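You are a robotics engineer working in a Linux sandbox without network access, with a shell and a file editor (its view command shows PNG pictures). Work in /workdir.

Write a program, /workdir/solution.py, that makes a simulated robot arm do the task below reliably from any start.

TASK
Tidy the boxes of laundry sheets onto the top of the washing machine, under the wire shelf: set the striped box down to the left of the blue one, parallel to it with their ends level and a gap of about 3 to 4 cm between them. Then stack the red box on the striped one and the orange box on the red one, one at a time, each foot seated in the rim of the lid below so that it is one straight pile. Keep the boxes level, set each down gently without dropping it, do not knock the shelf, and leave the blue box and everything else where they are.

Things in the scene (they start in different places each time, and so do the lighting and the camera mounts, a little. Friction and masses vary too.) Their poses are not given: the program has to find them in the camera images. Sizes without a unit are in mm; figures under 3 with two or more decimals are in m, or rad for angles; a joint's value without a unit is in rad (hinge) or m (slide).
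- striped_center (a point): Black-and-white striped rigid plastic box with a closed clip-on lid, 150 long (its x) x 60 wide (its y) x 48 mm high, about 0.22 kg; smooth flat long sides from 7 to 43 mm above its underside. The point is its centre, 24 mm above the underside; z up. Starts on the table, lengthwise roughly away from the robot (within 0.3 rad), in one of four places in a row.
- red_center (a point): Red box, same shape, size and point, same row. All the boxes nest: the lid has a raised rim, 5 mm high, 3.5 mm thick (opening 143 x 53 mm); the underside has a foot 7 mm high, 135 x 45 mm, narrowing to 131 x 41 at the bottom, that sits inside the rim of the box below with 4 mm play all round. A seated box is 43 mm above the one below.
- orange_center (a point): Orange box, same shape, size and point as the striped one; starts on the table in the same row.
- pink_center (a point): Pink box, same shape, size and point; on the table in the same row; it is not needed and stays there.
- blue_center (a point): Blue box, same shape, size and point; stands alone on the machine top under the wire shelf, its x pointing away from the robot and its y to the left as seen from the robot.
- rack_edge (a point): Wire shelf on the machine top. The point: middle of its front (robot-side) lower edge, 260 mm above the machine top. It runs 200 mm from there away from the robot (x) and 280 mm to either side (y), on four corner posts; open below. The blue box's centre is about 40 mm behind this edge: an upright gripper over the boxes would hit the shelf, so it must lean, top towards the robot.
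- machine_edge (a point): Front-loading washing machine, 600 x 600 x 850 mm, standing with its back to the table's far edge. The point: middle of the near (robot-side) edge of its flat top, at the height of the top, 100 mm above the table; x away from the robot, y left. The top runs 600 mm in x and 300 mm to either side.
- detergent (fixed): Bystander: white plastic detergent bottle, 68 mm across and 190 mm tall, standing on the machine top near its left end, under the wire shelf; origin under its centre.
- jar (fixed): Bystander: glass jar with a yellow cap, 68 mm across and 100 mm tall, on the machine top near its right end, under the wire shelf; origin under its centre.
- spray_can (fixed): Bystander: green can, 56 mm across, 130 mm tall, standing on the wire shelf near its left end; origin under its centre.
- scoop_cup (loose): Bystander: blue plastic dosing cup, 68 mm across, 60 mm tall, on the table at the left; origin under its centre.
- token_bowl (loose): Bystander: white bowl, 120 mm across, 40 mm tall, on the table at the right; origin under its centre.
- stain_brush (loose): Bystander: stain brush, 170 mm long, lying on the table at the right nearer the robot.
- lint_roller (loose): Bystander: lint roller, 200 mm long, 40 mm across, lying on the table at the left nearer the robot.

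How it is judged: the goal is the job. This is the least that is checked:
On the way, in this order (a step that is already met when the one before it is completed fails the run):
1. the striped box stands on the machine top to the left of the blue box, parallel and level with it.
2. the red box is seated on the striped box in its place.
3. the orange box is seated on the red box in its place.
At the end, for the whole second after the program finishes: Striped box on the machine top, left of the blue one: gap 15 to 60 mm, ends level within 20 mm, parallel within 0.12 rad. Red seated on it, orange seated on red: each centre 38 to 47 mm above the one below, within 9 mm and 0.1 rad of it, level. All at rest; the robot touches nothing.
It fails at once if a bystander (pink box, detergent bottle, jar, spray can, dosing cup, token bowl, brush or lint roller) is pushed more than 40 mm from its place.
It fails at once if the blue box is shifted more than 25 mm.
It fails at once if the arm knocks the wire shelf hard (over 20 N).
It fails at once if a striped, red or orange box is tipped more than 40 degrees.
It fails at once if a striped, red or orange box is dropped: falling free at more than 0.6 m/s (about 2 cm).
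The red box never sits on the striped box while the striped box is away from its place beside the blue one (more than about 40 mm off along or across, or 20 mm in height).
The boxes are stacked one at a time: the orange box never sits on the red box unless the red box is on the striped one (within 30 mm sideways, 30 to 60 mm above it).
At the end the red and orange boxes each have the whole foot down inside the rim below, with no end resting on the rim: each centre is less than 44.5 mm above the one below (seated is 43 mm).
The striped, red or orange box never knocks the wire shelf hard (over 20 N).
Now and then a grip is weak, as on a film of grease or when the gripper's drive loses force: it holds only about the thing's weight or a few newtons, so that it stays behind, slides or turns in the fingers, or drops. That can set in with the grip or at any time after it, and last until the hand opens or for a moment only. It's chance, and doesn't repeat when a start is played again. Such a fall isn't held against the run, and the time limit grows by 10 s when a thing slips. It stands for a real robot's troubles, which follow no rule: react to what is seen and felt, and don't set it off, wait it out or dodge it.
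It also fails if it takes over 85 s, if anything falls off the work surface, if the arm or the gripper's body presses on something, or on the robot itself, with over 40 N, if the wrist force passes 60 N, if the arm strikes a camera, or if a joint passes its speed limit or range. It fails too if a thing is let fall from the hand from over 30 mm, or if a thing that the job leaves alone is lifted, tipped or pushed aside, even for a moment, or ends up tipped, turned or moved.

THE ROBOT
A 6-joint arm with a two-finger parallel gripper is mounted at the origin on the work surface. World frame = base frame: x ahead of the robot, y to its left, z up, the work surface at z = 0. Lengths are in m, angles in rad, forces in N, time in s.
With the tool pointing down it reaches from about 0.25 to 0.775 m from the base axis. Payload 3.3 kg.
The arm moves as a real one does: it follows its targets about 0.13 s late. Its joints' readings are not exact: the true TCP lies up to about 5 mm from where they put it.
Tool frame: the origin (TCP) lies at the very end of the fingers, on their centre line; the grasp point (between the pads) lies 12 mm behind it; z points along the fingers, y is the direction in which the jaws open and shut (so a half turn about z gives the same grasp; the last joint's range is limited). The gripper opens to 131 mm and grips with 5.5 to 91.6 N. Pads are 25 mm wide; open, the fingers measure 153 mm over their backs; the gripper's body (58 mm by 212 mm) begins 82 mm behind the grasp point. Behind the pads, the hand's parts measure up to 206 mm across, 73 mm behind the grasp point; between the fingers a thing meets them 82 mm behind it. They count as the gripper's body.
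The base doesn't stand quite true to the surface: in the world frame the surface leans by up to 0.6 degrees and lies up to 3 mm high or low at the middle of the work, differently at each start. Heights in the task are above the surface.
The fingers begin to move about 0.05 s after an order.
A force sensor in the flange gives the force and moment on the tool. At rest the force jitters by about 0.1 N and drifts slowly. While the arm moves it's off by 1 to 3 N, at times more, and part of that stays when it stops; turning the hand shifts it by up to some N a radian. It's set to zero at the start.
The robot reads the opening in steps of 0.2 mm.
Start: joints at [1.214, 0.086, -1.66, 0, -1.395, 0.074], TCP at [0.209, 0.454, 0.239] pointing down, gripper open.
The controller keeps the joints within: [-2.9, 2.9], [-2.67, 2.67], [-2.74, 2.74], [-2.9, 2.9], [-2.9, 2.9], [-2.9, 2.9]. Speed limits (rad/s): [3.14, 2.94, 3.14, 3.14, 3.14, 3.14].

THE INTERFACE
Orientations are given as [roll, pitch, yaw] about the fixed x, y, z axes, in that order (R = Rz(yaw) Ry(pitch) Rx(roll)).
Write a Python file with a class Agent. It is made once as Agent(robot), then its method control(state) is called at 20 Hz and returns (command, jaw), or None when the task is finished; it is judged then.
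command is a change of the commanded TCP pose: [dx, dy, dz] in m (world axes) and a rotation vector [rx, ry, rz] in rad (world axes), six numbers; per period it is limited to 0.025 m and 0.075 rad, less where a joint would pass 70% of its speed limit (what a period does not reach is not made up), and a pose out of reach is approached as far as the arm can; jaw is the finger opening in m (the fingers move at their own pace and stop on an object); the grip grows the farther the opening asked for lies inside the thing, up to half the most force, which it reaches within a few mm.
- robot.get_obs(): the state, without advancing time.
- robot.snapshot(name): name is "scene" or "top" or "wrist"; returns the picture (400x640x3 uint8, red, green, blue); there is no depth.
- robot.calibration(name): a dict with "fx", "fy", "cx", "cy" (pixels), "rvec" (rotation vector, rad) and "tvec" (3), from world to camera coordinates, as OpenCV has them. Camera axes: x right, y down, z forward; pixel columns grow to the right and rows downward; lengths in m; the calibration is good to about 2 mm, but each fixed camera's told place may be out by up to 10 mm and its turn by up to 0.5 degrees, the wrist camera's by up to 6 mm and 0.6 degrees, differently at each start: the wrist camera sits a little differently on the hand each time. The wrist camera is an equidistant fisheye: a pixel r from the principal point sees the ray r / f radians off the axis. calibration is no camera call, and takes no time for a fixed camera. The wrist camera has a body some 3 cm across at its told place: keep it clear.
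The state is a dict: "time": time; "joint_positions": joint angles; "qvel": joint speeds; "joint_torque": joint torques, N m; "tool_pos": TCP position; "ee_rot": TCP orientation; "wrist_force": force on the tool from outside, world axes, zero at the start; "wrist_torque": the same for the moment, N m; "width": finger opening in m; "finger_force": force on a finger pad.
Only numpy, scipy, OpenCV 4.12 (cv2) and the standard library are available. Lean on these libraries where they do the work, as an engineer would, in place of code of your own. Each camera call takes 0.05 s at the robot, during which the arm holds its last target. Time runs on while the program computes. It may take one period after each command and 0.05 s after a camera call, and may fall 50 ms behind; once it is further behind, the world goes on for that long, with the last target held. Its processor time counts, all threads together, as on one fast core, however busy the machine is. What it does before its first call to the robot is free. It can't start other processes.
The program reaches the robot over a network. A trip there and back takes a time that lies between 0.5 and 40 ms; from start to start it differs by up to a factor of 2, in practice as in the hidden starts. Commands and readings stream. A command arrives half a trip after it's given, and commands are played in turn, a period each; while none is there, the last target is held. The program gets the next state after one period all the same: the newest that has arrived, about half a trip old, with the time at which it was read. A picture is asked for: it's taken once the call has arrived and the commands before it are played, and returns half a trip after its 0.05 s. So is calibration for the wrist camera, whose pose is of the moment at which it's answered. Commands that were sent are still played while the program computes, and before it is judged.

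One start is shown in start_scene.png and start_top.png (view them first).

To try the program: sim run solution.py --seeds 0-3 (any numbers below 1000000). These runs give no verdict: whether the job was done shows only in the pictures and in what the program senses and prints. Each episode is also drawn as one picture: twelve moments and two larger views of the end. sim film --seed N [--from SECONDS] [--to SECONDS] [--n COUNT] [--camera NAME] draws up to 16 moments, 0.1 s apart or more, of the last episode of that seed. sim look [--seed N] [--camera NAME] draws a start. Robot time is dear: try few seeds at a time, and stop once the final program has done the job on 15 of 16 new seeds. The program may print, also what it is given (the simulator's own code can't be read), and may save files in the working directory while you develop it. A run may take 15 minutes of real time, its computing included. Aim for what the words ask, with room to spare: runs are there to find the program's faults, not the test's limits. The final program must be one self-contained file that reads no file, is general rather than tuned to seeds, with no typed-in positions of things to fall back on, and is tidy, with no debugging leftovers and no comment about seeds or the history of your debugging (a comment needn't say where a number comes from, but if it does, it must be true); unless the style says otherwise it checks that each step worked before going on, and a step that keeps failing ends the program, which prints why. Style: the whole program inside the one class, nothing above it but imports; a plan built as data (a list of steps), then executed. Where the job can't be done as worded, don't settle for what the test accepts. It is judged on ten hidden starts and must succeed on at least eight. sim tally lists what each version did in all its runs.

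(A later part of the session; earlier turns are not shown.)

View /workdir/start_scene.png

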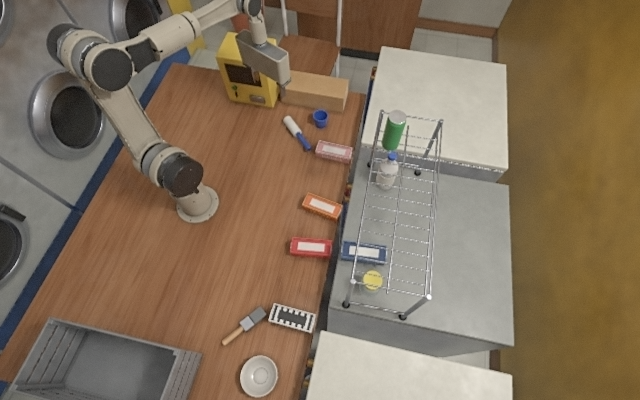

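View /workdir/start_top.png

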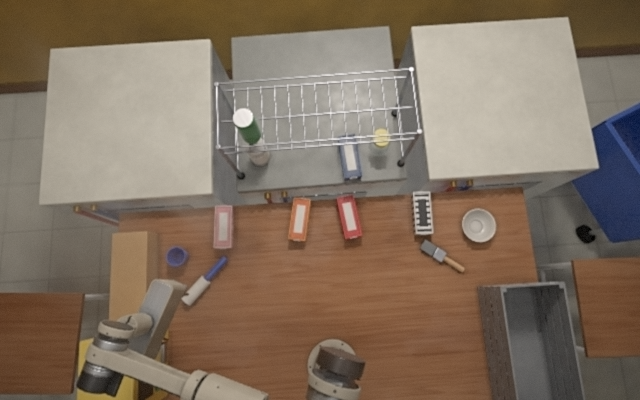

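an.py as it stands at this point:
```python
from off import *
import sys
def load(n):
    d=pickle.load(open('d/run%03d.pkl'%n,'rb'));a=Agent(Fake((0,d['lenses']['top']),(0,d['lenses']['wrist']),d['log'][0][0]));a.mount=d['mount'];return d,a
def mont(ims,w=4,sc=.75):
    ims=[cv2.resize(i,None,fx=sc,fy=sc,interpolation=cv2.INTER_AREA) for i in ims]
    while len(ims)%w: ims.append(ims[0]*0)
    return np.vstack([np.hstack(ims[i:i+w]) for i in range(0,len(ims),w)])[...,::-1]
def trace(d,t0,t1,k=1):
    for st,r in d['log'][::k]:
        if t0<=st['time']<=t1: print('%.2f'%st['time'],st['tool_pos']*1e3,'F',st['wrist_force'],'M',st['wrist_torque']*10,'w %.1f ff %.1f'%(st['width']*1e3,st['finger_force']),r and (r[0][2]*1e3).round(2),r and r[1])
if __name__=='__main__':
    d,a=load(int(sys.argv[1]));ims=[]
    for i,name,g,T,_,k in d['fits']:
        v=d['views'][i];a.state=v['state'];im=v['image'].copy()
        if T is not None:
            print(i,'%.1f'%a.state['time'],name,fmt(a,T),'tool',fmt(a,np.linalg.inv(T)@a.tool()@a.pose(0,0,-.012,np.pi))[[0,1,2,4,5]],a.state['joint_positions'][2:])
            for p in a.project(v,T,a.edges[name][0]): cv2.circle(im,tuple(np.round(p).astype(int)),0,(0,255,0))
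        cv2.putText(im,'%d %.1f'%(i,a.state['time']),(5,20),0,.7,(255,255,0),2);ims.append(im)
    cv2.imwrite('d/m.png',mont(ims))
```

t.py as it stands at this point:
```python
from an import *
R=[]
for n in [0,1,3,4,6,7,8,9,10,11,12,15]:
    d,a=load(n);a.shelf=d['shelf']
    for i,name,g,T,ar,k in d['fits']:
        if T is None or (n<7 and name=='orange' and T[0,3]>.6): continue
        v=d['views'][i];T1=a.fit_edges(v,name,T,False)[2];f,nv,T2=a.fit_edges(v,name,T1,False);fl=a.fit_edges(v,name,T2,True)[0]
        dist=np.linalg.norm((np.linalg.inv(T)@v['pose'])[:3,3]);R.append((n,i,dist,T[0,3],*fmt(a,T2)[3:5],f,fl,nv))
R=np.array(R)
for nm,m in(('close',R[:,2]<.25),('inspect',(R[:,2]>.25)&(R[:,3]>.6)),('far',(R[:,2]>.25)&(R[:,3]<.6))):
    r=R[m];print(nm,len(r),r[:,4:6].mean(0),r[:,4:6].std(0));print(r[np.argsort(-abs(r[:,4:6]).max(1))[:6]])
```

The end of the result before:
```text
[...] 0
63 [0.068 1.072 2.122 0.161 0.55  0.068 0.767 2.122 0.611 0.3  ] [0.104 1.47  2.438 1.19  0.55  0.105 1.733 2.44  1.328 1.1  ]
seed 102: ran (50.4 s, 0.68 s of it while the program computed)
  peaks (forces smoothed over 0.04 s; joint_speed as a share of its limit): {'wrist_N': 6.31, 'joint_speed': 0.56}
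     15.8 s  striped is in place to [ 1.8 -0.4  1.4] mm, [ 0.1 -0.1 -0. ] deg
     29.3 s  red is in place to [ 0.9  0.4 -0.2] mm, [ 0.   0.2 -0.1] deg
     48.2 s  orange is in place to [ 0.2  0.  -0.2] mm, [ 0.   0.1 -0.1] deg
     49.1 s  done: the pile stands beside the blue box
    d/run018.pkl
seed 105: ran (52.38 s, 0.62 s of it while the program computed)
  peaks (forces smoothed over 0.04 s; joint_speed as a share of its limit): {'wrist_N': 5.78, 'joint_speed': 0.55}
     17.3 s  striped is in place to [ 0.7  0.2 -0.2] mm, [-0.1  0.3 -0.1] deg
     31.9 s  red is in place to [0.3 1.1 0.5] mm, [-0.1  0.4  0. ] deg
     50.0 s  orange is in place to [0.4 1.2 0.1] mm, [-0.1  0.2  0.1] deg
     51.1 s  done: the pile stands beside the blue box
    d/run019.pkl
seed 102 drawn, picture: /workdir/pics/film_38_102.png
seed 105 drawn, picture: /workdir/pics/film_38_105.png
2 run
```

```bash
cd /workdir; sim run solution.py --seeds 200-207 | grep -v printed
```

```text
seed 200: ran (49.96 s, 1.02 s of it while the program computed)
  peaks (forces smoothed over 0.04 s; joint_speed as a share of its limit): {'wrist_N': 13.49, 'joint_speed': 0.55}
     16.8 s  striped is in place to [0.9 0.3 1. ] mm, [ 0. -0. -0.] deg
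     31.4 s  red is in place to [-0.5  1.3  0.3] mm, [ 0.  -0.1  0.2] deg
     47.5 s  orange is in place to [-0.4  1.3 -0.5] mm, [-0.  -0.1  0.2] deg
     48.6 s  done: the pile stands beside the blue box
seed 201: ran (49.58 s, 0.8 s of it while the program computed)
  peaks (forces smoothed over 0.04 s; joint_speed as a share of its limit): {'wrist_N': 10.87, 'joint_speed': 0.55}
     17.2 s  striped is in place to [ 1.3 -0.7  0.7] mm, [ 0.2  0.  -0. ] deg
     33.2 s  red is in place to [-0.2 -0.7  0.3] mm, [ 0.  -0.1 -0.3] deg
     47.5 s  orange is in place to [ 0.4 -0.1 -0.2] mm, [ 0.  -0.1 -0.1] deg
     48.3 s  done: the pile stands beside the blue box
seed 202: ran (48.93 s, 0.67 s of it while the program computed)
  peaks (forces smoothed over 0.04 s; joint_speed as a share of its limit): {'wrist_N': 11.16, 'joint_speed': 0.55}
     16.8 s  striped is in place to [ 2.4 -0.7 -1.2] mm, [-0.   0.1 -0.1] deg
     32.4 s  red is in place to [0.1 0.4 0.6] mm, [0.  0.2 0.3] deg
     46.7 s  orange is in place to [ 0.3  0.4 -0.4] mm, [0.  0.2 0.1] deg
     47.6 s  done: the pile stands beside the blue box
seed 203: ran (56.36 s, 0.97 s of it while the program computed)
  peaks (forces smoothed over 0.04 s; joint_speed as a share of its limit): {'wrist_N': 16.22, 'joint_speed': 0.56}
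     18.0 s  striped is in place to [ 2.6 -0.2  0.6] mm, [ 0.  -0.2  0.1] deg
     37.9 s  red is in place to [-0.1  0.6 -0.2] mm, [ 0.1 -0.2  0.2] deg
     54.0 s  orange is in place to [-0.5  0.8 -0.5] mm, [ 0.  -0.1  0.3] deg
     55.0 s  done: the pile stands beside the blue box
seed 204: ran (55.15 s, 1.34 s of it while the program computed)
  peaks (forces smoothed over 0.04 s; joint_speed as a share of its limit): {'wrist_N': 9.96, 'joint_speed': 0.56}
     18.5 s  striped is in place to [ 1.7 -0.2  0.6] mm, [ 0.1  0.2 -0.1] deg
     38.1 s  red is in place to [-0.1  0.8  1.3] mm, [-0.1  0.2  0.1] deg
     52.7 s  orange is in place to [ 1.4  0.8 -0.7] mm, [-0.1  0.2 -0.1] deg
     53.8 s  done: the pile stands beside the blue box
seed 205: ran (67.89 s, 2.05 s of it while the program computed)
  peaks (forces smoothed over 0.04 s; joint_speed as a share of its limit): {'wrist_N': 12.93, 'joint_speed': 0.56}
     17.4 s  striped is in place to [-0.2 -0.8  0.6] mm, [-0.   0.1 -0.1] deg
     36.1 s  inspect red: the red box is not to be seen
     42.1 s  approach red: the red box is not to be seen
     48.6 s  approach red: the red box is not to be seen
     55.0 s  approach red: the red box is not to be seen
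     61.4 s  approach red: the red box is not to be seen
     66.6 s  stopped: approach keeps failing
seed 206: ran (61.04 s, 1.49 s of it while the program computed)
  peaks (forces smoothed over 0.04 s; joint_speed as a share of its limit): {'wrist_N': 11.54, 'joint_speed': 0.55}
      9.4 s  carry striped: the box slipped in the fingers
     23.2 s  striped is in place to [ 0.6 -0.3  1. ] mm, [-0.   0.   0.4] deg
     29.5 s  grasp red: the grip is weak
     44.0 s  red is in place to [ 0.1  0.8 -0.2] mm, [-0.   0.   0.1] deg
     58.7 s  orange is in place to [ 0.2  0.7 -0.2] mm, [-0.  0.  0.] deg
     59.7 s  done: the pile stands beside the blue box
seed 207: ran (71.24 s, 1.54 s of it while the program computed)
  peaks (forces smoothed over 0.04 s; joint_speed as a share of its limit): {'wrist_N': 11.33, 'joint_speed': 0.55}
     17.2 s  striped is in place to [ 0.9 -0.4  2. ] mm, [ 0.1  0.2 -0. ] deg
     26.3 s  carry red: the box slipped in the fingers
     44.6 s  red is in place to [0.6 0.4 1.1] mm, [0.  0.3 0.2] deg
     58.0 s  inspect orange: the box is out of place by [-20.3   0.8   2.6] mm, [-0.   3.4  0.1] deg
     68.8 s  orange is in place to [ 0.2  0.3 -0. ] mm, [0.  0.1 0.1] deg
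     69.9 s  done: the pile stands beside the blue box
seed 200 drawn, picture: /workdir/pics/film_46_200.png
seed 201 drawn, picture: /workdir/pics/film_46_201.png
seed 202 drawn, picture: /workdir/pics/film_46_202.png
seed 203 drawn, picture: /workdir/pics/film_46_203.png
seed 204 drawn, picture: /workdir/pics/film_46_204.png
seed 205 drawn, picture: /workdir/pics/film_46_205.png
seed 206 drawn, picture: /workdir/pics/film_46_206.png
seed 207 drawn, picture: /workdir/pics/film_46_207.png
8 run
```

View /workdir/pics/film_46_205.png

```bash
cd /workdir; f=$(sim film --seed 205 --from 29.5 --to 36.5 --n 16 --camera wrist | awk '{print $2}'); cp $f d/f1.png; f=$(sim film --seed 207 --from 51 --to 58 --n 16 --camera wrist| awk '{print $2}'); cp $f d/f2.png
```

View /workdir/d/f1.png

View /workdir/d/f2.png

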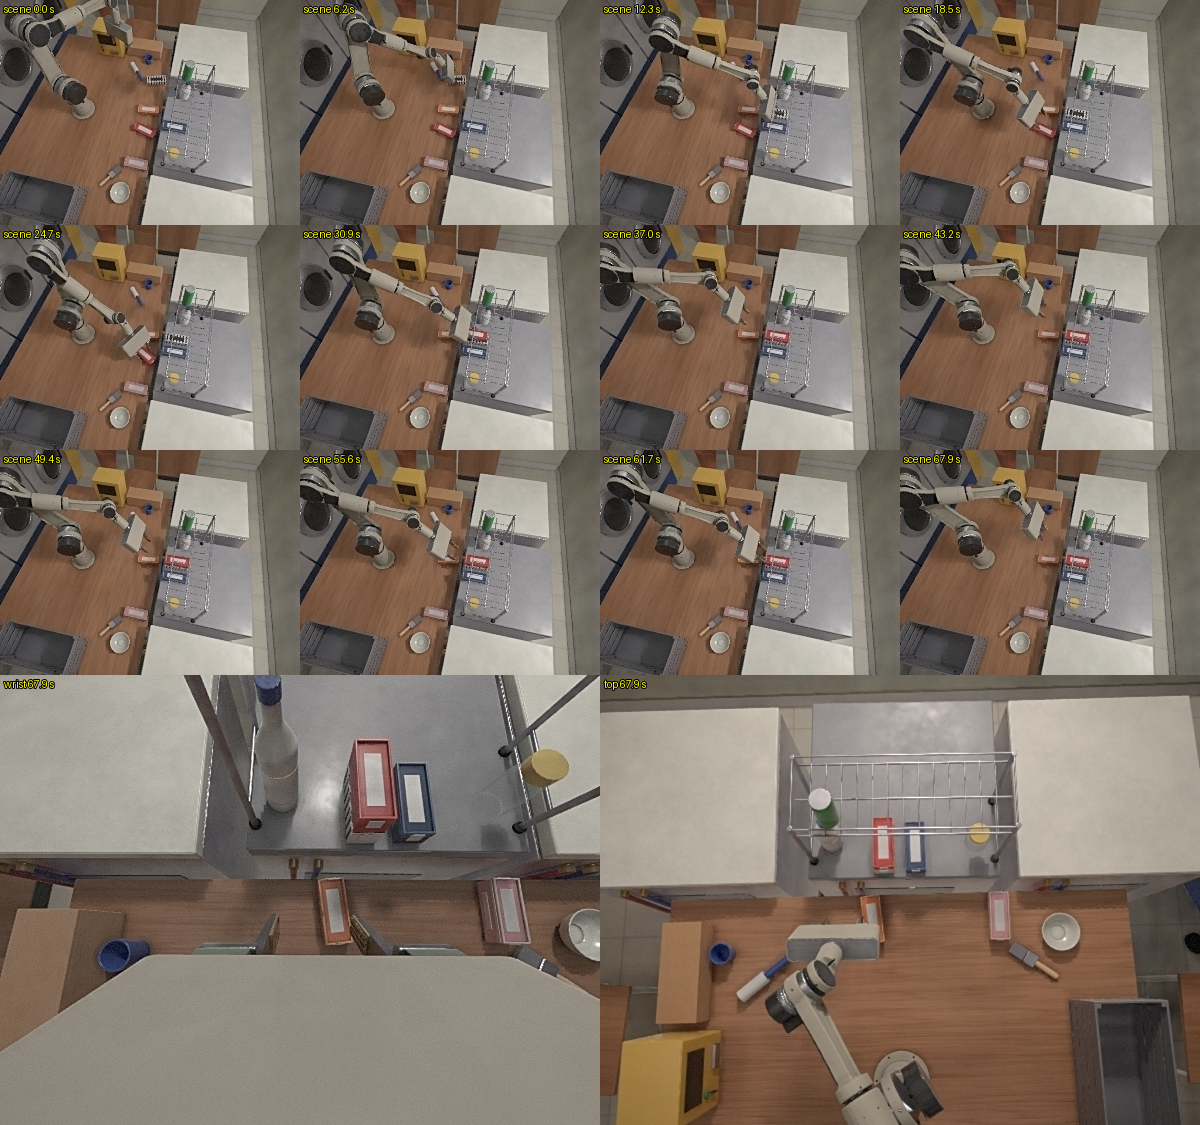

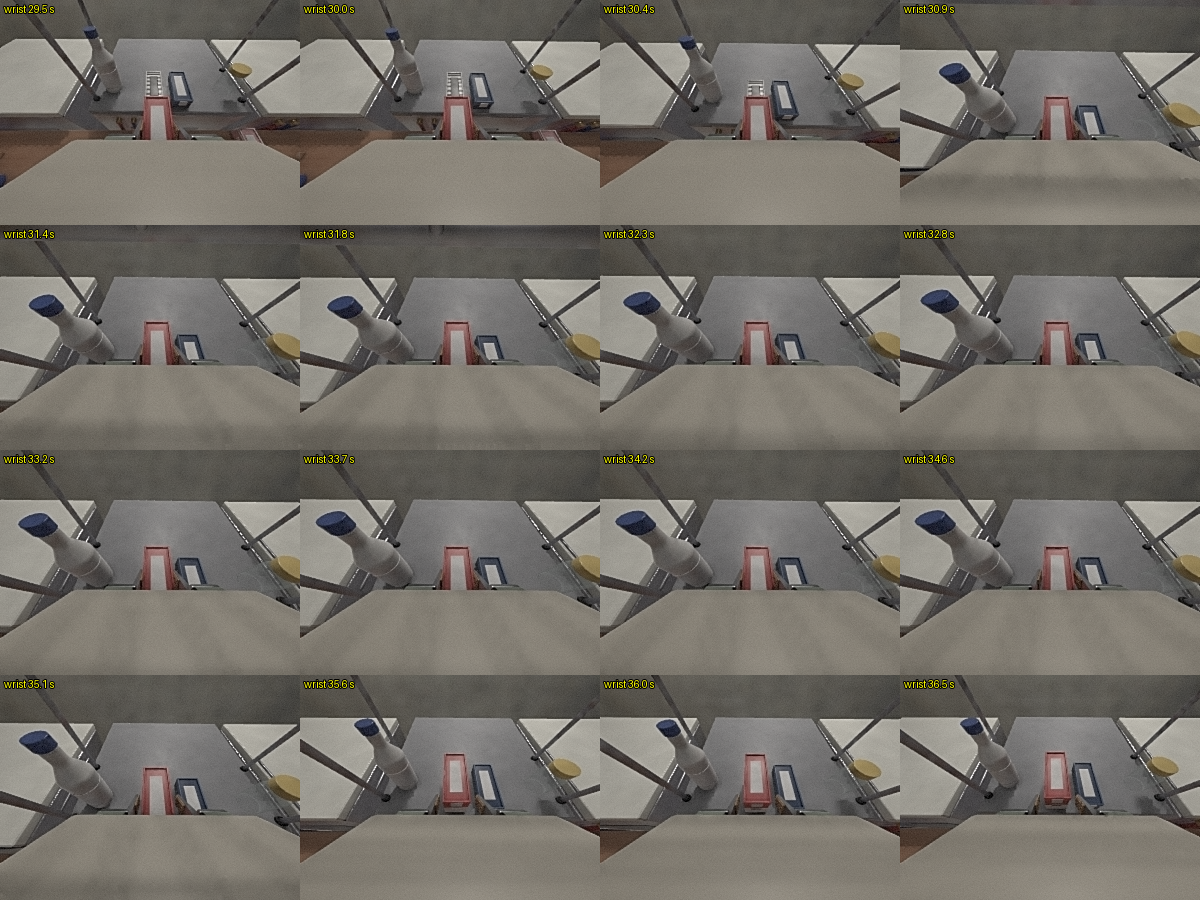

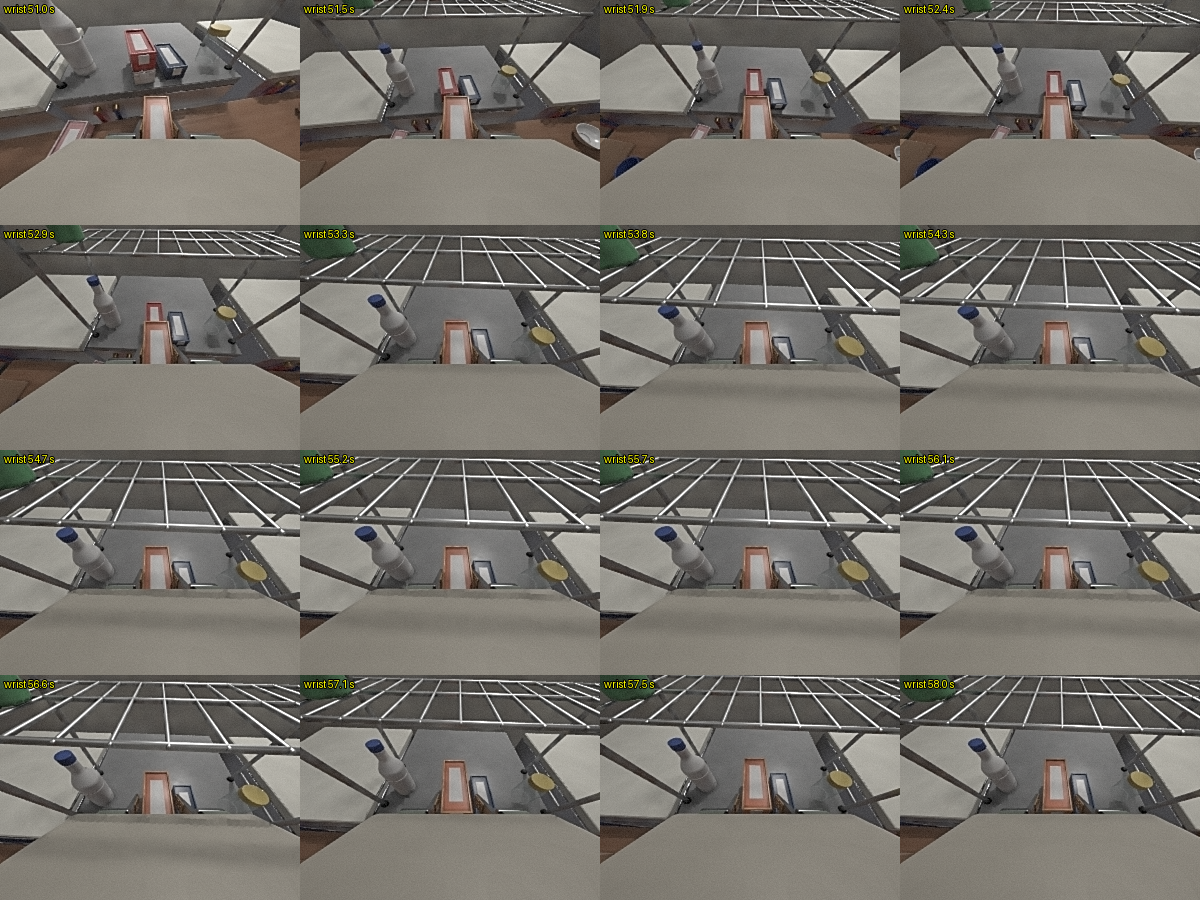

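```bash
cd /workdir; sim run dev.py --seeds 205,207 | grep -v -e printed -e drawn; cat > t.py <<'E'
from an import *
ims=[]
for n in (20,21):
    d,a=load(n);a.shelf=d['shelf']
    for i,name,g,T,ar,k in d['fits']:
        v=d['views'][i];a.state=v['state']
        if name=='striped' or name=='blue':continue
        S=[g[0],a.search(v,name,g[0],ar[0],.2,.002)];F=[a.fit_edges(v,name,s,False) for s in S]
        B=max(F,key=lambda f:f[0])[2];t=np.percentile(a.tint(a.overhead(v,B@a.pose(.04),.043,12,.002),name),85)
        print(n,i,'%.1f'%a.state['time'],name,T is not None,'match',fmt(a,np.linalg.inv(g[0])@S[1])[:2],[(int(f[0]),int(f[1]),fmt(a,np.linalg.inv(g[0])@f[2])[[0,2,4]]) for f in F],'tint %.2f'%t,a.state['finger_force'].__round__())
        if (T is None or abs(fmt(a,np.linalg.inv(g[0])@S[1])[0])>7) and len(ims)<12:
            im=v['image'][:,170:520].copy()
            for p in a.project(v,B,a.edges[name][0]): cv2.circle(im,tuple((np.round(p)-[170,0]).astype(int)),0,(0,255,0))
            cv2.putText(im,'%d %d'%(n,i),(5,20),0,.7,(255,255,0),2);ims.append(im)
cv2.imwrite('d/m.png',mont(ims,4,1.3))
E
python3 t.py
```

View /workdir/d/m.png

```text
seed 205: ran (67.69 s, 2.38 s of it while the program computed)
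  peaks (forces smoothed over 0.04 s; joint_speed as a share of its limit): {'wrist_N': 12.21, 'joint_speed': 0.56}
      8.0 s  grasp striped: the grip is weak
     19.6 s  striped is in place to [-0.2 -1.2  0.6] mm, [ 0.  0. -0.] deg
     23.5 s  swivel red: the grip is weak
     42.1 s  inspect red: the red box is not to be seen
     48.1 s  approach red: the red box is not to be seen
     54.6 s  approach red: the red box is not to be seen
     61.2 s  approach red: the red box is not to be seen
     66.4 s  stopped: approach keeps failing
    d/run020.pkl
seed 207: ran (71.46 s, 1.91 s of it while the program computed)
  peaks (forces smoothed over 0.04 s; joint_speed as a share of its limit): {'wrist_N': 10.17, 'joint_speed': 0.55}
     17.1 s  striped is in place to [ 0.8 -0.3  2. ] mm, [0.2 0.3 0.1] deg
     26.4 s  carry red: the box slipped in the fingers
     44.7 s  red is in place to [0.6 0.4 1.1] mm, [0.  0.3 0.1] deg
     58.1 s  inspect orange: the box is out of place by [-20.5   0.7   2.5] mm, [0.  3.1 0. ] deg
     69.0 s  orange is in place to [ 0.4  0.4 -0.4] mm, [0.  0.2 0.2] deg
     70.2 s  done: the pile stands beside the blue box
    d/run021.pkl
2 run
20 11 21.3 red True match [ 1.92 -2.08] [(161, 171, array([0.77, 3.76, 0.38])), (161, 171, array([0.78, 3.75, 0.37]))] tint 0.89 0
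20 12 22.4 red True match [ 2. -0.] [(119, 124, array([-0.36,  0.1 ,  0.98])), (119, 124, array([-0.34,  0.09,  0.94]))] tint 0.89 0
20 13 24.1 red True match [2. 0.] [(118, 124, array([-0.07, -0.17,  0.83])), (118, 124, array([-0.06, -0.18,  0.81]))] tint 0.89 0
20 14 25.4 red True match [2. 0.] [(163, 171, array([-1.18,  1.59,  1.3 ])), (163, 171, array([-1.19,  1.6 ,  1.3 ]))] tint 0.88 0
20 15 26.5 red True match [ 2.   -0.08] [(120, 124, array([-0.75,  0.09,  1.3 ])), (120, 124, array([-0.75,  0.09,  1.3 ]))] tint 0.89 0
20 16 30.2 red True match [4. 2.] [(119, 124, array([ 0.99, -0.25,  0.47])), (119, 124, array([ 0.99, -0.24,  0.48]))] tint 0.93 0
20 17 31.8 red True match [ 4. -0.] [(118, 124, array([-0.82,  1.17,  1.15])), (118, 124, array([-0.83,  1.19,  1.16]))] tint 0.89 0
20 18 33.0 red True match [4. 0.] [(119, 128, array([-0.28,  0.54,  1.22])), (119, 128, array([-0.28,  0.54,  1.22]))] tint 0.89 46
20 19 33.8 red True match [ 4. -0.] [(118, 128, array([-0.95,  0.67,  1.47])), (118, 128, array([-0.95,  0.66,  1.44]))] tint 0.89 46
20 20 35.8 red True match [6. 0.] [(112, 128, array([-0.17,  0.63,  0.87])), (112, 128, array([-0.16,  0.64,  0.89]))] tint 0.53 46
20 22 42.1 red False match [2. 0.] [(170, 184, array([-0.63,  1.09,  0.7 ])), (170, 184, array([-0.63,  1.08,  0.7 ]))] tint 0.30 0
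20 23 42.1 red False match [2. 0.] [(171, 184, array([-0.59,  1.23,  0.6 ])), (171, 184, array([-0.56,  1.19,  0.59]))] tint 0.30 0
20 25 48.1 red False match [0. 0.] [(163, 184, array([-2.45,  1.15,  0.57])), (163, 184, array([-2.45,  1.15,  0.57]))] tint 0.29 0
20 26 48.2 red False match [0. 0.] [(168, 184, array([-2.62,  1.1 ,  0.76])), (168, 184, array([-2.62,  1.1 ,  0.76]))] tint 0.29 0
20 28 54.6 red False match [0. 0.] [(163, 184, array([-2.59,  1.3 ,  0.64])), (163, 184, array([-2.59,  1.3 ,  0.64]))] tint 0.29 0
20 29 54.8 red False match [0. 0.] [(166, 184, array([-2.5 ,  1.02,  0.69])), (166, 184, array([-2.5 ,  1.02,  0.69]))] tint 0.29 0
20 31 61.2 red False match [0. 0.] [(163, 184, array([-2.52,  1.23,  0.59])), (163, 184, array([-2.52,  1.23,  0.59]))] tint 0.29 0
20 32 61.3 red False match [0. 0.] [(169, 184, array([-2.59,  1.03,  0.75])), (169, 184, array([-2.59,  1.03,  0.75]))] tint 0.30 0
21 8 19.4 red True match [4. 2.] [(168, 171, array([0.15, 4.95, 0.35])), (168, 171, array([0.14, 4.97, 0.35]))] tint 0.73 0
21 9 21.4 red True match [17.91 -2.72] [(107, 128, array([-0.92,  1.46,  0.35])), (129, 165, array([21.09,  0.84,  2.18]))] tint 0.44 0
21 10 22.8 red True match [0. 0.] [(96, 136, array([0.69, 0.23, 1.08])), (96, 136, array([0.7 , 0.22, 1.07]))] tint 0.47 46
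21 11 23.6 red True match [-2.    0.08] [(95, 136, array([-0.04, -0.11,  0.92])), (95, 136, array([-0.06, -0.08,  0.88]))] tint 0.47 46
21 12 26.4 red True match [-18.   0.] [(97, 142, array([ 6.48, -0.45, -0.52])), (104, 112, array([-22.11,   0.24,   2.  ]))] tint 0.67 46
21 13 28.5 red True match [ 4.   -0.16] [(70, 184, array([ 7.33,  6.9 , -7.46])), (66, 184, array([ 7.57,  6.62, -7.64]))] tint 0.50 46
21 14 33.1 red True match [6. 0.] [(107, 112, array([ 0.44, -0.06,  1.56])), (107, 112, array([ 0.44, -0.05,  1.57]))] tint 0.52 0
21 15 33.4 red True match [ 4. -0.] [(106, 112, array([-0.83,  1.25,  1.2 ])), (106, 112, array([-0.82,  1.24,  1.18]))] tint 0.52 0
21 16 34.7 red True match [4. 0.] [(120, 135, array([-0.18,  0.29,  1.69])), (120, 134, array([-0.19,  0.3 ,  1.7 ]))] tint 0.51 46
21 17 35.5 red True match [8. 0.] [(117, 135, array([-0.2 ,  0.6 ,  1.81])), (105, 142, array([ 8.57, -0.08,  0.15]))] tint 0.49 46
21 18 38.6 red True match [4. 0.] [(124, 135, array([0.1 , 0.25, 1.58])), (124, 135, array([0.11, 0.25, 1.6 ]))] tint 0.70 46
21 20 44.7 red True match [2. 0.] [(183, 184, array([-0.25,  1.46,  0.88])), (183, 184, array([-0.21,  1.45,  0.86]))] tint 0.74 0
21 21 46.3 orange True match [2. 2.] [(159, 171, array([-1.18,  5.65,  1.88])), (159, 171, array([-1.18,  5.65,  1.89]))] tint 0.94 0
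21 22 48.4 orange True match [17.91 -2.72] [(110, 128, array([-0.12,  1.22,  0.8 ])), (105, 150, array([21.55,  1.08, -0.09]))] tint 0.66 0
21 23 49.6 orange True match [16.  0.] [(113, 132, array([0.17, 0.26, 2.08])), (118, 165, array([21.82, -0.25, -0.42]))] tint 0.78 46
21 24 50.4 orange True match [-4. -0.] [(121, 165, array([ 0.11, -0.48, -0.19])), (121, 165, array([ 0.1 , -0.47, -0.18]))] tint 0.78 46
21 25 52.6 orange True match [-16.   0.] [(125, 165, array([ 0.36, -0.26, -0.1 ])), (123, 134, array([-20.77,   0.2 ,   2.44]))] tint 0.92 46
21 26 58.1 orange True match [-18.   0.] [(124, 184, array([-0.04,  1.7 ,  2.93])), (183, 184, array([-20.51,   2.45,   3.05]))] tint 0.93 0
21 27 58.2 orange True match [0. 0.] [(183, 184, array([ 0.08, -0.09,  0.02])), (183, 184, array([ 0.08, -0.09,  0.02]))] tint 0.93 0
21 28 58.3 orange True match [-0.  0.] [(177, 184, array([-0.3 ,  0.62,  0.13])), (177, 184, array([-0.3 ,  0.62,  0.13]))] tint 0.93 0
21 29 60.2 orange True match [2. 0.] [(104, 115, array([0.05, 0.09, 0.04])), (104, 115, array([ 0.05,  0.1 , -0.02]))] tint 0.92 46
21 30 60.9 orange True match [-0.  0.] [(70, 81, array([ 0.02, -0.08, -0.04])), (70, 81, array([ 0.02, -0.08, -0.04]))] tint 0.92 46
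21 31 62.4 orange True match [-0.  0.] [(123, 132, array([-0.42, -0.29,  0.92])), (123, 132, array([-0.42, -0.29,  0.92]))] tint 0.93 46
21 32 62.5 red True match [-0.  0.] [(165, 184, array([ 3.92, -4.07, -0.22])), (165, 184, array([ 3.92, -4.07, -0.22]))] tint 0.56 46
21 33 69.0 orange True match [0. 0.] [(180, 184, array([-0.39, -0.12,  0.83])), (180, 184, array([-0.39, -0.12,  0.83]))] tint 0.93 0
```

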